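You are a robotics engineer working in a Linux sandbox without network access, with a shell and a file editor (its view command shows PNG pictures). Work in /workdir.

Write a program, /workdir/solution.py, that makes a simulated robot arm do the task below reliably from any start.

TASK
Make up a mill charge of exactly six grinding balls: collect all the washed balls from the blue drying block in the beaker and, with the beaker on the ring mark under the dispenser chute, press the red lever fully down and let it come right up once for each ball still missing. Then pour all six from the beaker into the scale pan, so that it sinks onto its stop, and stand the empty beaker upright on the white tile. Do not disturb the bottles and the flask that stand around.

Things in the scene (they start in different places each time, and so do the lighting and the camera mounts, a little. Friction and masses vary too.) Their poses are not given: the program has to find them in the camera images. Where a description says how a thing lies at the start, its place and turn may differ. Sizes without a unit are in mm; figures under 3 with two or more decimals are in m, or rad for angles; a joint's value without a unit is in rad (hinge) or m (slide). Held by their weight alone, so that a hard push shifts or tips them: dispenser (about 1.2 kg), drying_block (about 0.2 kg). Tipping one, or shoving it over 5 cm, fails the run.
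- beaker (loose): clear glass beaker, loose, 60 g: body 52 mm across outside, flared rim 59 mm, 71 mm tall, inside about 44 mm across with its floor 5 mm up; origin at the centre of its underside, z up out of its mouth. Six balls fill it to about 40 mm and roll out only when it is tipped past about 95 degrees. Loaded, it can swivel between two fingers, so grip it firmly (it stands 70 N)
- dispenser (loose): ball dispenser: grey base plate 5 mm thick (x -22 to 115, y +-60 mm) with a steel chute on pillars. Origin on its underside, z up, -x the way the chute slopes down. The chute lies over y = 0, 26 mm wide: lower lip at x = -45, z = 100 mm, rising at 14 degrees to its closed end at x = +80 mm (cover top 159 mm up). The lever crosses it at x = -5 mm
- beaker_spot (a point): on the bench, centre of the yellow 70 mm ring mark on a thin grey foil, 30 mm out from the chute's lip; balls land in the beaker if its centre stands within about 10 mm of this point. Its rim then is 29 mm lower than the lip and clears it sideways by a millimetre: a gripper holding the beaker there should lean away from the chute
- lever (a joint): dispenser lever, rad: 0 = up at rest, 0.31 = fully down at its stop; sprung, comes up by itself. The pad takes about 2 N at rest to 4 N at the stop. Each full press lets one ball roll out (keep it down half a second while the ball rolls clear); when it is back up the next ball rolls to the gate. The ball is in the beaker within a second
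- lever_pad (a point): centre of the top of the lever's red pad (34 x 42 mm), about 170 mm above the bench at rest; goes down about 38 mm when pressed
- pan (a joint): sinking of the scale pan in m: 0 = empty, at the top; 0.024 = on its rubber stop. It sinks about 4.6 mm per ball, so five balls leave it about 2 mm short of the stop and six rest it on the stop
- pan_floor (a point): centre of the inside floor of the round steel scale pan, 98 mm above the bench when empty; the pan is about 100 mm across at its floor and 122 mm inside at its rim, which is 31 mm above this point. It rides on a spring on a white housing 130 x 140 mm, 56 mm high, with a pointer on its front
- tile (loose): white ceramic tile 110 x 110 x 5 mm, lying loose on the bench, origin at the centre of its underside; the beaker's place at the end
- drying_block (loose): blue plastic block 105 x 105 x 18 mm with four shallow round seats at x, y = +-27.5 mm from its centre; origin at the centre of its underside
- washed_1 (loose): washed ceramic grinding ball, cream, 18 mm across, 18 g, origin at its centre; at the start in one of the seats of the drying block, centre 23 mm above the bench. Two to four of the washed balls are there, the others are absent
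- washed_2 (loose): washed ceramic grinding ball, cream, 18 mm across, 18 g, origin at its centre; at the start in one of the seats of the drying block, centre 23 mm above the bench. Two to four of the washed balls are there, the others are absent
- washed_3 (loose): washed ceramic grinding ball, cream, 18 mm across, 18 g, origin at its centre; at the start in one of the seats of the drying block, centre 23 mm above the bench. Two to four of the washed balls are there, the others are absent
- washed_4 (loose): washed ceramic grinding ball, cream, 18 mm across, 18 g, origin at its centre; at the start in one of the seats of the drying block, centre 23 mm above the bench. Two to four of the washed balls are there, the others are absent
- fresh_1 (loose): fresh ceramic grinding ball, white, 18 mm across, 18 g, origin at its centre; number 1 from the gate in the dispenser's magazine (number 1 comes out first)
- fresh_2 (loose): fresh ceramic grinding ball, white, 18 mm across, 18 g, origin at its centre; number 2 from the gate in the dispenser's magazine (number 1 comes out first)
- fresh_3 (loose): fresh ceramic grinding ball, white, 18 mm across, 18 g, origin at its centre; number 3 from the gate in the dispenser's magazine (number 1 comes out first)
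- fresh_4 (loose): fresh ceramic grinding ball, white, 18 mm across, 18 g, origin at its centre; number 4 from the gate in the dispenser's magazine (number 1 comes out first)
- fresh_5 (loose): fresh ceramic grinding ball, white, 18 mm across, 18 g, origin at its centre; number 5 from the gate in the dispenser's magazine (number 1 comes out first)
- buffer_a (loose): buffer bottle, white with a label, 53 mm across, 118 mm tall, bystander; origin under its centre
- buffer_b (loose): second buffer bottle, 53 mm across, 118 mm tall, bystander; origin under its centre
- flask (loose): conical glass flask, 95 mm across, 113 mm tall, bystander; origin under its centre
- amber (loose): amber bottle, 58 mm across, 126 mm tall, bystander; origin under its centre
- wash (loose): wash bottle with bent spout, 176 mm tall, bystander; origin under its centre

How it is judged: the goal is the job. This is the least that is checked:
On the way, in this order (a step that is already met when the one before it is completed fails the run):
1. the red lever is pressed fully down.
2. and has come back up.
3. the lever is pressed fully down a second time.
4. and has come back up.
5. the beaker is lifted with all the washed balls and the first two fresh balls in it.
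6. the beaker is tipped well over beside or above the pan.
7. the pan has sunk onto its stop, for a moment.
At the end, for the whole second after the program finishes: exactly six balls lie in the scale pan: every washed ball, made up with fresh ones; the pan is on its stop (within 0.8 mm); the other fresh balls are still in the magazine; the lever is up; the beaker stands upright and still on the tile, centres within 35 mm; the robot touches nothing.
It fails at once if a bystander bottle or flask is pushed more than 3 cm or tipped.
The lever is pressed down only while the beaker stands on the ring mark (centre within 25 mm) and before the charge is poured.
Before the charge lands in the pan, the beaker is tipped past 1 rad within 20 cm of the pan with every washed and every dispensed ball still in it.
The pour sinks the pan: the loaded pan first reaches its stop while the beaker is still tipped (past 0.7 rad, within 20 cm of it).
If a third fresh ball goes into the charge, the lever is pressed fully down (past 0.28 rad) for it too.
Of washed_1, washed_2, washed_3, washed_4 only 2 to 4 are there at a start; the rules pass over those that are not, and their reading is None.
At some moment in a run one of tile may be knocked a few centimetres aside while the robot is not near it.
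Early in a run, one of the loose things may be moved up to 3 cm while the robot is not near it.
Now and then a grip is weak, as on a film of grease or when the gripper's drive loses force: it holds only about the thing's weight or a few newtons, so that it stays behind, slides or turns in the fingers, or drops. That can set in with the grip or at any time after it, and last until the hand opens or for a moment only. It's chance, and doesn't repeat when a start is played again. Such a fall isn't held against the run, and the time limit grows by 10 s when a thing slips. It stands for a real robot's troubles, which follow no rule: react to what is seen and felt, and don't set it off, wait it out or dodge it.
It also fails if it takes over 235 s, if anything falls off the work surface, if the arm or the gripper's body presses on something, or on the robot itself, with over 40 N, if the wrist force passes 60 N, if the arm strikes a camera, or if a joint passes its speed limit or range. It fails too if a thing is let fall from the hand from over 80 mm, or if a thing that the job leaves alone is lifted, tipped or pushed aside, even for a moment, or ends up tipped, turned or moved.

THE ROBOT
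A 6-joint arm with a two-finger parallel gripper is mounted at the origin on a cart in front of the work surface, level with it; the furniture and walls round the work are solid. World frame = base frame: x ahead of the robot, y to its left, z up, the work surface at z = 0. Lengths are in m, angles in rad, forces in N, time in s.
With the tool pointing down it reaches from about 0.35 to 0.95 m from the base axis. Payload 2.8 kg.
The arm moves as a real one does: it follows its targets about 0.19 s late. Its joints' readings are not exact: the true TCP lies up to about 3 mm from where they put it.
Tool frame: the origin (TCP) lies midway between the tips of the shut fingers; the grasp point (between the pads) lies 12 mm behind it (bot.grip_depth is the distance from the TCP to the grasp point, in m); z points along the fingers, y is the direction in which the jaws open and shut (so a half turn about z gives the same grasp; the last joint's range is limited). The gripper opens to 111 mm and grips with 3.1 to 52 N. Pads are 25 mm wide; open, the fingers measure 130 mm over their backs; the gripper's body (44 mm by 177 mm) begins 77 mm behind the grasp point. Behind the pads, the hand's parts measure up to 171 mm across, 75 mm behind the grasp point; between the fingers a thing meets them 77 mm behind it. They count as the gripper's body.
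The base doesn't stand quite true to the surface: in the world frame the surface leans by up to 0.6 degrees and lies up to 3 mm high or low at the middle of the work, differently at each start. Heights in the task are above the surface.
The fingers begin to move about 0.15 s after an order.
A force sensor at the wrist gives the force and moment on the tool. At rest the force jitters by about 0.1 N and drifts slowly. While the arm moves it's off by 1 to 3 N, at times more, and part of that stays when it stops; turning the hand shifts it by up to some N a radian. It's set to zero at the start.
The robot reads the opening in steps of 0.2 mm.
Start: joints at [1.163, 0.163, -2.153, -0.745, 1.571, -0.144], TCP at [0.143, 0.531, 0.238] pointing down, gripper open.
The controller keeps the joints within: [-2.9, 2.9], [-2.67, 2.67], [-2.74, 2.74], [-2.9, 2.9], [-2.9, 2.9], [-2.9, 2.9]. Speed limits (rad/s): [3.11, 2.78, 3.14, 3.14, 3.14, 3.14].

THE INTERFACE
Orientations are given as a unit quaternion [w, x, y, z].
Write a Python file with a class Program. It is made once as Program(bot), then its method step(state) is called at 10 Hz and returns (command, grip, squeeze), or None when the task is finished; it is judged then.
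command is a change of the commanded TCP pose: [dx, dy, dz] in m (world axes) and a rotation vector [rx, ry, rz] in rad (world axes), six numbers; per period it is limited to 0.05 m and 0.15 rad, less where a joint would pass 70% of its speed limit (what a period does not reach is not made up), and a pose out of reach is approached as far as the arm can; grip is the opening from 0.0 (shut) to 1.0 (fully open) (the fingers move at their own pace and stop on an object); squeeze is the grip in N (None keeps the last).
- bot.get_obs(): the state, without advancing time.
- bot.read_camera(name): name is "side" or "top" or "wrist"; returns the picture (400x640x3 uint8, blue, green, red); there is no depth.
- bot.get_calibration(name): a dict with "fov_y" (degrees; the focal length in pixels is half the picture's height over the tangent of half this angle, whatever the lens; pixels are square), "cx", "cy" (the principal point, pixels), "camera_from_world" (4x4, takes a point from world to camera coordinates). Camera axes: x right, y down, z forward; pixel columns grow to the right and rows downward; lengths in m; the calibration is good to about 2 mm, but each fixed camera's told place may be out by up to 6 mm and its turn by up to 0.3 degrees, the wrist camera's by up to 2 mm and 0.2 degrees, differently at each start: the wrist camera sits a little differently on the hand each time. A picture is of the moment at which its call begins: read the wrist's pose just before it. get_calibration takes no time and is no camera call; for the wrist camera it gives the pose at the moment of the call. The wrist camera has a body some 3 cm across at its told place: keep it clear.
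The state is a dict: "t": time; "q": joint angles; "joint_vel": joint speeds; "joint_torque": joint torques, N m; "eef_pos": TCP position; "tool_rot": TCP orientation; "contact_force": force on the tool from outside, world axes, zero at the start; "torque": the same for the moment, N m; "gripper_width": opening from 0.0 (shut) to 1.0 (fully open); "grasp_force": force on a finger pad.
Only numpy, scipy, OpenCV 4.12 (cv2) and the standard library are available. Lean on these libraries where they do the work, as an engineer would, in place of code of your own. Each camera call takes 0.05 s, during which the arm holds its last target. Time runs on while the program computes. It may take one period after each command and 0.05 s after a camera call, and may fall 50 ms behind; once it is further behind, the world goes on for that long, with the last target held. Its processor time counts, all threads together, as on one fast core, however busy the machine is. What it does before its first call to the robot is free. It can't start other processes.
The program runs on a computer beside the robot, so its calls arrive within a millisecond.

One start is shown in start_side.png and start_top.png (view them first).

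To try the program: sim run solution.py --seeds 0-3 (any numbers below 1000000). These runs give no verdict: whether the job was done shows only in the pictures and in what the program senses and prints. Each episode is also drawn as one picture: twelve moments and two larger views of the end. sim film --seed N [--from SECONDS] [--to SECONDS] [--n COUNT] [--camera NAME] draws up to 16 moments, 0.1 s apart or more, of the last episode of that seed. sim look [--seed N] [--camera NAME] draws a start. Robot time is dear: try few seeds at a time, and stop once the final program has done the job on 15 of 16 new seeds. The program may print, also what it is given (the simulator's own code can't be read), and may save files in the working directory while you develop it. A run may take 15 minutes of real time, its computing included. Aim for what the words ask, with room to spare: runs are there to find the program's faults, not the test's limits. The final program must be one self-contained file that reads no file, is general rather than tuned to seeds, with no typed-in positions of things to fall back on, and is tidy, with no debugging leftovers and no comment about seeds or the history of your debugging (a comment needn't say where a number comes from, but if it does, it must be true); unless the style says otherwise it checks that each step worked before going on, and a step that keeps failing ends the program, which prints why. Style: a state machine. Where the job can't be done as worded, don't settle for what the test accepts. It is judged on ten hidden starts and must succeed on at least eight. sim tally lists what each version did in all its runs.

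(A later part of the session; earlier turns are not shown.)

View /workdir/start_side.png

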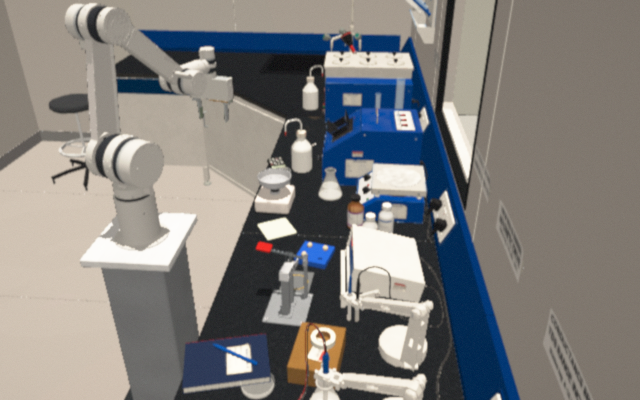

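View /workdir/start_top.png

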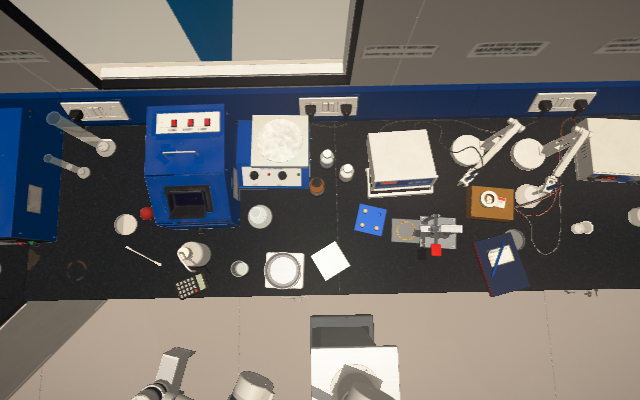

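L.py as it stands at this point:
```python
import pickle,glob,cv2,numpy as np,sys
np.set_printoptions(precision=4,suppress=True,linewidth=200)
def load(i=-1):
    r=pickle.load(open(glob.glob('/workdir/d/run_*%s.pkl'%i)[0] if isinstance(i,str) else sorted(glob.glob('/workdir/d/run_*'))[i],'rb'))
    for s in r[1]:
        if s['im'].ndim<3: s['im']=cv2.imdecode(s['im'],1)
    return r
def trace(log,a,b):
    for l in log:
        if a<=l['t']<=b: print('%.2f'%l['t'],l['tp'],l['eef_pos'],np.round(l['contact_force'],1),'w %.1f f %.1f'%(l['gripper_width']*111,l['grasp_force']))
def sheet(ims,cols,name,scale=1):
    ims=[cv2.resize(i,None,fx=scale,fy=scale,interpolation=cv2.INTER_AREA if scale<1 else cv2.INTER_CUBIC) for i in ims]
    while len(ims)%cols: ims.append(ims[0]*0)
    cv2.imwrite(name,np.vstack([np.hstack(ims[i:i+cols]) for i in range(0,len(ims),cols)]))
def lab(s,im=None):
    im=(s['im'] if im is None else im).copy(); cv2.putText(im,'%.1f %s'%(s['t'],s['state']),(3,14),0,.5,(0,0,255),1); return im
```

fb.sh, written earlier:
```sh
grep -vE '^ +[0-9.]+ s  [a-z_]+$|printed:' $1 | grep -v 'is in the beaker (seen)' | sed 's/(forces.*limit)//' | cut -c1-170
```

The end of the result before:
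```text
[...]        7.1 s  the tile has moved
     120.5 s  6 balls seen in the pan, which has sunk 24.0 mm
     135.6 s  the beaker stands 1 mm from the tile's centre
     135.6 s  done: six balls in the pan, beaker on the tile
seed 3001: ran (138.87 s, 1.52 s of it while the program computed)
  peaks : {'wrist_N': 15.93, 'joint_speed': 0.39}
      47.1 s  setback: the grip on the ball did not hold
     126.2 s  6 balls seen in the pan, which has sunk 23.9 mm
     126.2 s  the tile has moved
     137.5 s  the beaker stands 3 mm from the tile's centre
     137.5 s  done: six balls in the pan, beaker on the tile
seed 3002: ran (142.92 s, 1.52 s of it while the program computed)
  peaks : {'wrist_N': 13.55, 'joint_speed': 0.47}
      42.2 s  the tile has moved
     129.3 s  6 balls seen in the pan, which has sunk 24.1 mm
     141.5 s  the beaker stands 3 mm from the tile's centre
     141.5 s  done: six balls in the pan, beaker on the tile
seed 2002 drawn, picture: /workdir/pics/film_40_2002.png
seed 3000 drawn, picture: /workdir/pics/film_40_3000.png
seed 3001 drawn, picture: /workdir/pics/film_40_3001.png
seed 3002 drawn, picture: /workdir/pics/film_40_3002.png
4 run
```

```bash
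cd /workdir && sim run solution.py --seeds 3003-3006 > f3.txt 2>&1; sh fb.sh f3.txt
```

```text
seed 3003: ran (133.15 s, 1.55 s of it while the program computed)
  peaks : {'wrist_N': 13.74, 'joint_speed': 0.39}
      10.3 s  the tile has moved
     117.7 s  6 balls seen in the pan, which has sunk 24.1 mm
     131.7 s  the beaker stands 9 mm from the tile's centre
     131.7 s  done: six balls in the pan, beaker on the tile
seed 3004: ran (126.26 s, 1.51 s of it while the program computed)
  peaks : {'wrist_N': 14.32, 'joint_speed': 0.42}
     115.6 s  6 balls seen in the pan, which has sunk 23.8 mm
     124.9 s  the beaker stands 3 mm from the tile's centre
     124.9 s  done: six balls in the pan, beaker on the tile
seed 3005: ran (131.12 s, 1.48 s of it while the program computed)
  peaks : {'wrist_N': 15.49, 'joint_speed': 0.49}
      43.1 s  setback: the grip on the ball did not hold
     114.8 s  6 balls seen in the pan, which has sunk 24.2 mm
     129.7 s  the beaker stands 1 mm from the tile's centre
     129.7 s  done: six balls in the pan, beaker on the tile
seed 3006: ran (138.72 s, 1.57 s of it while the program computed)
  peaks : {'wrist_N': 13.22, 'joint_speed': 0.44}
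      28.5 s  the tile has moved
     124.4 s  6 balls seen in the pan, which has sunk 24.1 mm
     137.3 s  the beaker stands 5 mm from the tile's centre
     137.3 s  done: six balls in the pan, beaker on the tile
seed 3003 drawn, picture: /workdir/pics/film_44_3003.png
seed 3004 drawn, picture: /workdir/pics/film_44_3004.png
seed 3005 drawn, picture: /workdir/pics/film_44_3005.png
seed 3006 drawn, picture: /workdir/pics/film_44_3006.png
4 run
```

```bash
cd /workdir && sim run solution.py --seeds 3007-3011 > f4.txt 2>&1; sh fb.sh f4.txt
```

```text
seed 3007: ran (148.01 s, 1.56 s of it while the program computed)
  peaks : {'wrist_N': 15.15, 'joint_speed': 0.54}
      35.7 s  setback: the grip on the ball did not hold
      46.5 s  the tile has moved
     107.7 s  setback: the grip on the beaker is weak
     133.7 s  6 balls seen in the pan, which has sunk 23.9 mm
     146.6 s  the beaker stands 3 mm from the tile's centre
     146.6 s  done: six balls in the pan, beaker on the tile
seed 3008: ran (131.97 s, 1.67 s of it while the program computed)
  peaks : {'wrist_N': 15.85, 'joint_speed': 0.39}
       9.2 s  the tile has moved
     115.8 s  6 balls seen in the pan, which has sunk 23.9 mm
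     130.6 s  the beaker stands 17 mm from the tile's centre
     130.6 s  done: six balls in the pan, beaker on the tile
seed 3009: ran (127.73 s, 1.58 s of it while the program computed)
  peaks : {'wrist_N': 17.33, 'joint_speed': 0.64}
     116.9 s  6 balls seen in the pan, which has sunk 24.0 mm
     126.3 s  the beaker stands 8 mm from the tile's centre
     126.3 s  done: six balls in the pan, beaker on the tile
seed 3010: ran (131.66 s, 1.56 s of it while the program computed)
  peaks : {'wrist_N': 15.75, 'joint_speed': 0.47}
     120.5 s  6 balls seen in the pan, which has sunk 24.0 mm
     120.5 s  the tile has moved
     130.3 s  the beaker stands 2 mm from the tile's centre
     130.3 s  done: six balls in the pan, beaker on the tile
seed 3011: ran (139.93 s, 1.58 s of it while the program computed)
  peaks : {'wrist_N': 15.76, 'joint_speed': 0.67}
       7.9 s  setback: something lies on the ring mark
     128.8 s  6 balls seen in the pan, which has sunk 24.3 mm
     138.5 s  the beaker stands 2 mm from the tile's centre
     138.5 s  done: six balls in the pan, beaker on the tile
seed 3007 drawn, picture: /workdir/pics/film_49_3007.png
seed 3008 drawn, picture: /workdir/pics/film_49_3008.png
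seed 3009 drawn, picture: /workdir/pics/film_49_3009.png
seed 3010 drawn, picture: /workdir/pics/film_49_3010.png
seed 3011 drawn, picture: /workdir/pics/film_49_3011.png
5 run
```

```bash
cd /workdir && sim run solution.py --seeds 3012-3015 > f5.txt 2>&1; sh fb.sh f5.txt; python - <<'E'
from L import *
ims=[]
for s in range(3000,3016):
    im=cv2.imread(glob.glob(f'pics/film_*_{s}.png')[0]); a=im[675:1125,:600]; b=im[675+130:675+360,600+190:600+497]
    x=np.hstack([cv2.resize(a,(400,300)),cv2.resize(b,(400,300))]); cv2.putText(x,str(s),(5,295),0,.8,(0,0,255),2); ims.append(x)
sheet(ims[:8],2,'t0.png'); sheet(ims[8:],2,'t1.png')
E
```

View /workdir/t0.png

View /workdir/t1.png

```text
seed 3012: ran (136.38 s, 1.58 s of it while the program computed)
  peaks : {'wrist_N': 14.83, 'joint_speed': 0.43}
     124.9 s  6 balls seen in the pan, which has sunk 24.1 mm
     124.9 s  the tile has moved
     135.0 s  the beaker stands 4 mm from the tile's centre
     135.0 s  done: six balls in the pan, beaker on the tile
seed 3013: ran (34.5 s, 1.45 s of it while the program computed)
  peaks : {'wrist_N': 7.79, 'joint_speed': 0.33}
      30.4 s  setback: the drying block is not seen whole
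      31.2 s  setback: the drying block is not seen whole
      31.9 s  setback: the drying block is not seen whole
      32.5 s  setback: the drying block is not seen whole
      33.1 s  giving up after 5 tries: the drying block is not seen whole
seed 3014: ran (161.87 s, 1.72 s of it while the program computed)
  peaks : {'wrist_N': 15.05, 'joint_speed': 0.46}
       6.7 s  the tile has moved
      14.4 s  setback: the grip on the beaker is weak
      24.8 s  setback: the grip on the beaker is weak
     146.8 s  6 balls seen in the pan, which has sunk 23.9 mm
     160.5 s  the beaker stands 5 mm from the tile's centre
     160.5 s  done: six balls in the pan, beaker on the tile
seed 3015: ran (136.24 s, 1.59 s of it while the program computed)
  peaks : {'wrist_N': 20.18, 'joint_speed': 0.45}
     124.1 s  6 balls seen in the pan, which has sunk 24.0 mm
     124.1 s  the tile has moved
     134.8 s  the beaker stands 1 mm from the tile's centre
     134.8 s  done: six balls in the pan, beaker on the tile
seed 3012 drawn, picture: /workdir/pics/film_53_3012.png
seed 3013 drawn, picture: /workdir/pics/film_53_3013.png
seed 3014 drawn, picture: /workdir/pics/film_53_3014.png
seed 3015 drawn, picture: /workdir/pics/film_53_3015.png
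4 run
```

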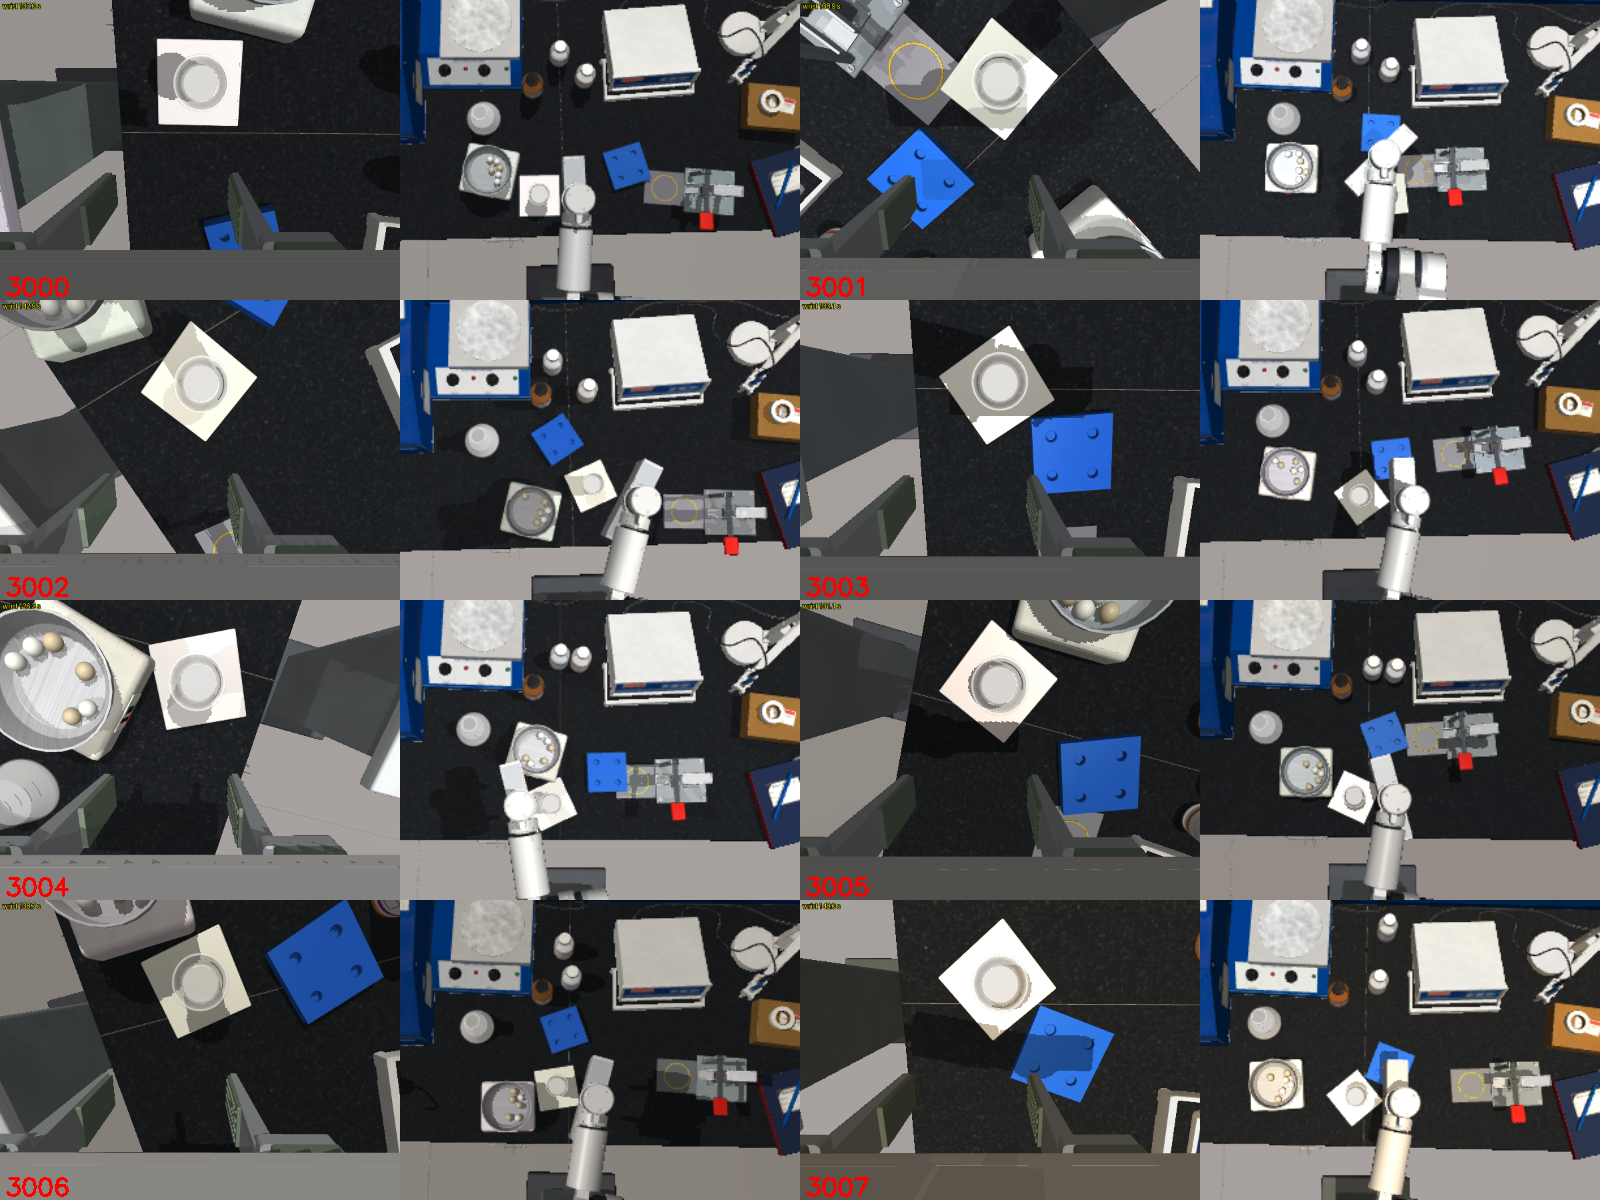

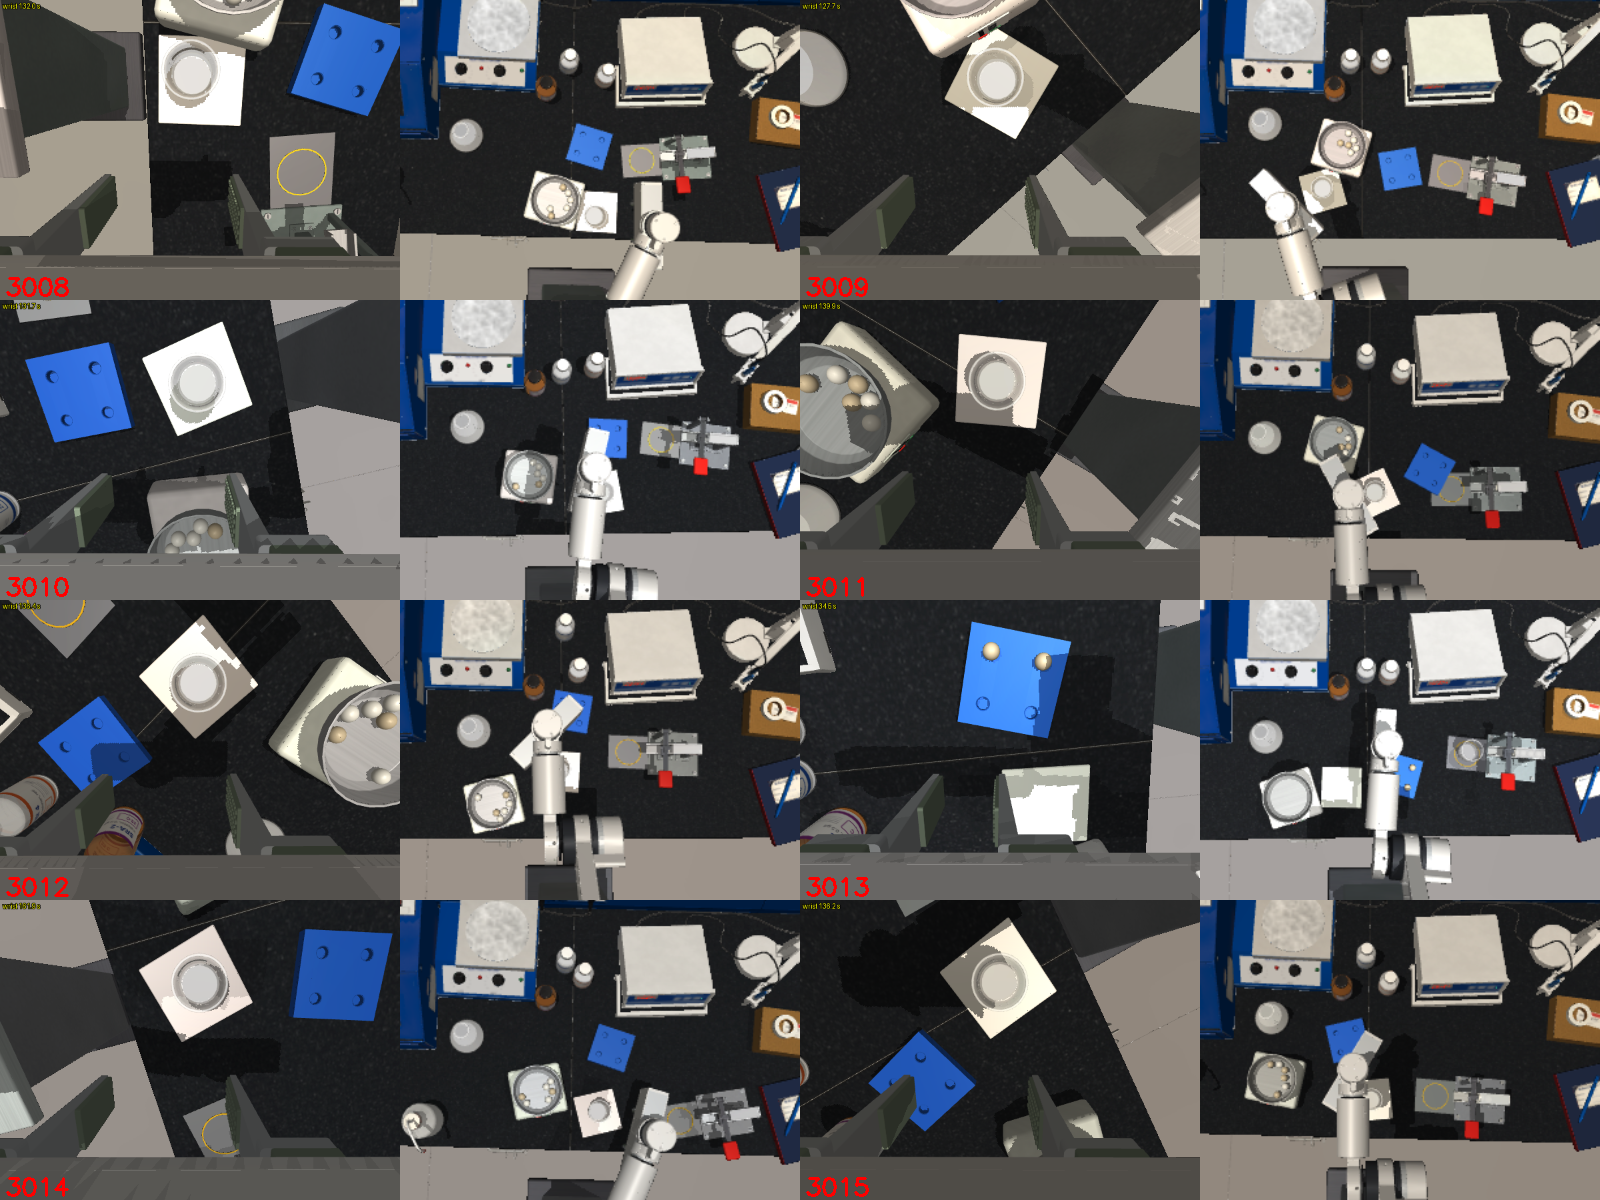

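```bash
cd /workdir && python - <<'E'
from L import *
from full import *
im=cv2.imread(glob.glob('pics/film_*_3013.png')[0])[675:1125,:600]
class V: image=im
b=blueness(V); print(im[80,400],im[150,385],im[120,330])
sheet([im[:250,200:450],cv2.cvtColor(np.uint8(255*(b>.5))[:250,200:450],8)],2,'t.png',2.5)
E
grep -B3 -A22 'seed 3013: ran' f5.txt | tail -22; sim tally; cmp solution.py <(grep -v '#DEV' full.py) && wc -l solution.py; grep -nE "open\(|import|seed|debug" solution.py
```

View /workdir/t.png

```text
[174  87  36] [96 52 26] [255 155  76]
  peaks (forces smoothed over 0.04 s; joint_speed as a share of its limit): {'wrist_N': 7.79, 'joint_speed': 0.33}
  printed:
       0.0 s  survey
       4.0 s  inspect_dispenser
       7.3 s  inspect_mark
       7.3 s  take_beaker
      15.3 s  stand_on_mark
      27.8 s  check_beaker
      28.9 s  pick_ball
      30.4 s  setback: the drying block is not seen whole
      30.4 s  pick_ball
      31.2 s  setback: the drying block is not seen whole
      31.2 s  pick_ball
      31.9 s  setback: the drying block is not seen whole
      31.9 s  pick_ball
      32.5 s  setback: the drying block is not seen whole
      32.5 s  pick_ball
      33.1 s  giving up after 5 tries: the drying block is not seen whole
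seed 3014: ran (161.87 s, 1.72 s of it while the program computed)
  peaks (forces smoothed over 0.04 s; joint_speed as a share of its limit): {'wrist_N': 15.05, 'joint_speed': 0.46}
  printed:
       0.0 s  survey
versions 1-1: 1 runs
version 2, probe.py: 1 runs, on seeds 4; peak wrist force 1 N, highest fall 0 mm, largest shift of a thing to be left alone 0 mm
version 3, dev.py: 1 runs, on seeds 1; peak wrist force 20 N, highest fall 64 mm, largest shift of a thing to be left alone 37 mm
version 4, dev.py: 3 runs, on seeds 2-4; peak wrist force 45 N, highest fall 63 mm, largest shift of a thing to be left alone 14 mm
version 5, dev.py: 4 runs, on seeds 6,11,28,37; peak wrist force 68 N, highest fall 63 mm, largest shift of a thing to be left alone 3 mm
version 6, dev.py: 4 runs, on seeds 11,19,28,37; peak wrist force 28 N, highest fall 63 mm, largest shift of a thing to be left alone 40 mm
version 7, exp.py: 1 runs, on seeds 11; peak wrist force 18 N, highest fall 61 mm, largest shift of a thing to be left alone 0 mm
version 8, exp.py: 3 runs, on seeds 0,7,9; peak wrist force 45 N, highest fall 64 mm, largest shift of a thing to be left alone 3 mm
version 9, dev.py: 8 runs, on seeds 100-107; peak wrist force 19 N, highest fall 64 mm, largest shift of a thing to be left alone 11 mm
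version 10, dev.py: 3 runs, on seeds 100,102,105; peak wrist force 17 N, highest fall 63 mm, largest shift of a thing to be left alone 3 mm
version 11, dev.py: 3 runs, on seeds 62,101-102; peak wrist force 17 N, highest fall 62 mm, largest shift of a thing to be left alone 19 mm
version 12, solution.py: 4 runs, on seeds 2000-2003; peak wrist force 19 N, highest fall 70 mm, largest shift of a thing to be left alone 15 mm
version 13, solution.py as it stands: 17 runs, on seeds 2002,3000-3015; peak wrist force 20 N, highest fall 68 mm, largest shift of a thing to be left alone 14 mm
1521 solution.py
7:from collections import Counter
8:from dataclasses import dataclass, replace
9:from functools import cached_property
11:import cv2
12:import numpy as np
13:from scipy import ndimage
14:from scipy.optimize import least_squares, minimize
15:from scipy.spatial.transform import Rotation
```

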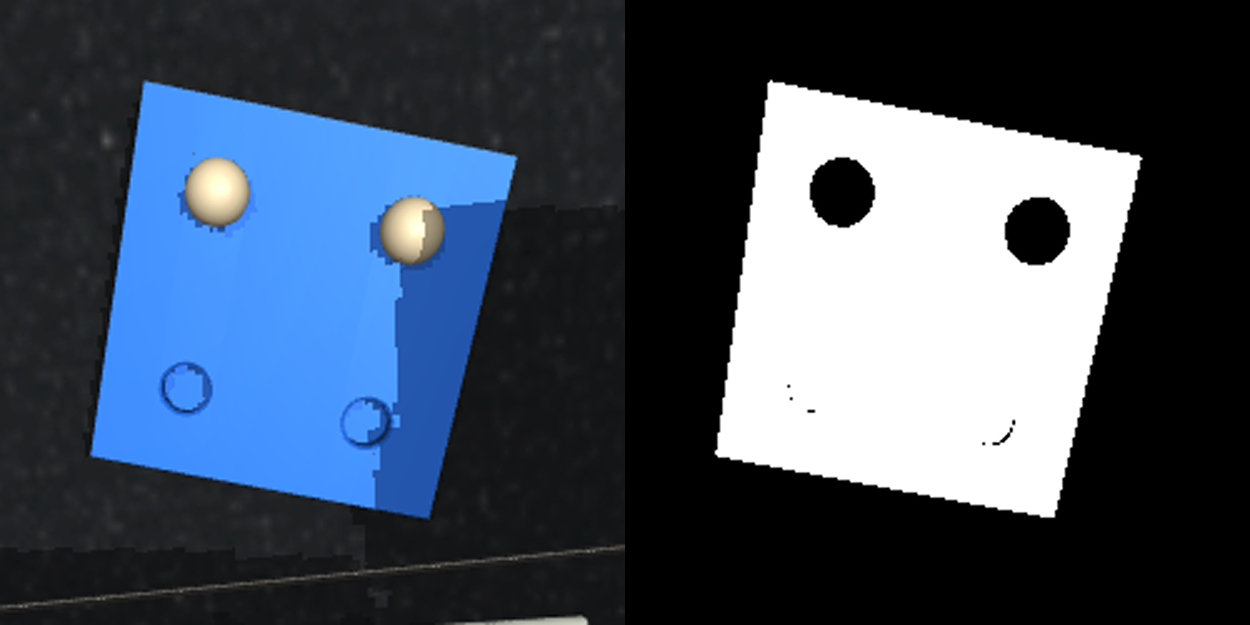

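```bash
cd /workdir && python - <<'E'
from L import *
from full import *
for i in '3977 3846 3803 8827 4086 0376 9289 9302 8765 8959 8985 5338 5566 1589'.split():
    log,shots,msgs=load(i)
    r=[]
    for s in shots:
        if s['cam']=='wrist' and s['state']=='pick_ball':
            v=View(s['cal'],s['im']); m=blueness(v)>.5; px=s['im'][m].astype(int); r.append((np.percentile(px[:,2],95),np.median(px[:,0])))
    print(i,'red p95 / blue median',max(r),[m[1][6:] for m in msgs if m[1].startswith('block')][:1])
E
sim film --seed 3013 --from 28 --to 33 --n 4 --camera wrist
```

```text
3977 red p95 / blue median (np.float64(77.0), np.float64(142.0)) ['[ 0.6085 -0.0486  0.018 ] [0.1051 0.1054]']
3846 red p95 / blue median (np.float64(94.0), np.float64(241.0)) ['[0.601  0.0943 0.018 ] [0.1052 0.1051]']
3803 red p95 / blue median (np.float64(107.0), np.float64(190.0)) ['[0.6425 0.0329 0.018 ] [0.1046 0.1049]']
8827 red p95 / blue median (np.float64(115.0), np.float64(255.0)) ['[ 0.5351 -0.017   0.018 ] [0.1068 0.1129]']
4086 red p95 / blue median (np.float64(61.0), np.float64(139.0)) ['[ 0.5885 -0.109   0.018 ] [0.105 0.105]']
0376 red p95 / blue median (np.float64(71.0), np.float64(237.0)) ['[0.6445 0.0516 0.018 ] [0.1049 0.1049]']
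9289 red p95 / blue median (np.float64(77.0), np.float64(142.0)) ['[ 0.6085 -0.0486  0.018 ] [0.1051 0.1054]']
9302 red p95 / blue median (np.float64(119.0), np.float64(252.0)) ['[0.6648 0.0054 0.018 ] [0.1069 0.1061]']
8765 red p95 / blue median (np.float64(77.0), np.float64(209.0)) ['[0.6742 0.0326 0.018 ] [0.1039 0.104 ]']
8959 red p95 / blue median (np.float64(94.0), np.float64(241.0)) ['[0.601  0.0943 0.018 ] [0.1052 0.1051]']
8985 red p95 / blue median (np.float64(83.0), np.float64(242.0)) ['[ 0.6092 -0.1359  0.018 ] [0.1069 0.1074]']
5338 red p95 / blue median (np.float64(65.0), np.float64(116.0)) ['[0.6138 0.0158 0.018 ] [0.1062 0.1064]']
5566 red p95 / blue median (np.float64(79.0), np.float64(234.0)) ['[ 0.6098 -0.1052  0.018 ] [0.1053 0.1057]']
1589 red p95 / blue median (np.float64(96.0), np.float64(246.0)) ['[ 0.5119 -0.1525  0.018 ] [0.1063 0.1069]']
picture: /workdir/pics/part_6_3013.png
```

```bash
cd /workdir && python - <<'E'
from L import *
from full import *
log,shots,msgs=load('8827')
s=[s for s in shots if s['cam']=='wrist' and s['state']=='pick_ball'][0]
v=View(s['cal'],s['im']); im=s['im'].copy()
c,_=cv2.findContours(np.uint8(blueness(v)>.5),cv2.RETR_EXTERNAL,cv2.CHAIN_APPROX_NONE); cv2.drawContours(im,c,-1,(0,0,255),1)
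sheet([s['im'][:240,200:460],im[:240,200:460]],2,'t.png',2.5)
E
```

View /workdir/t.png

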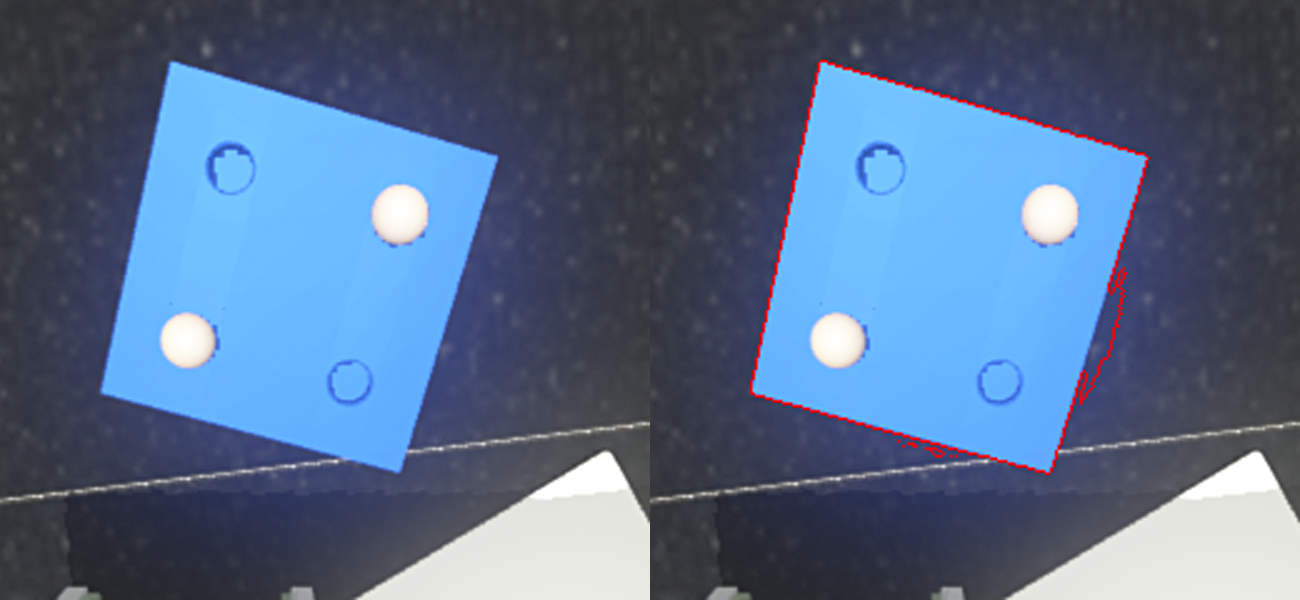

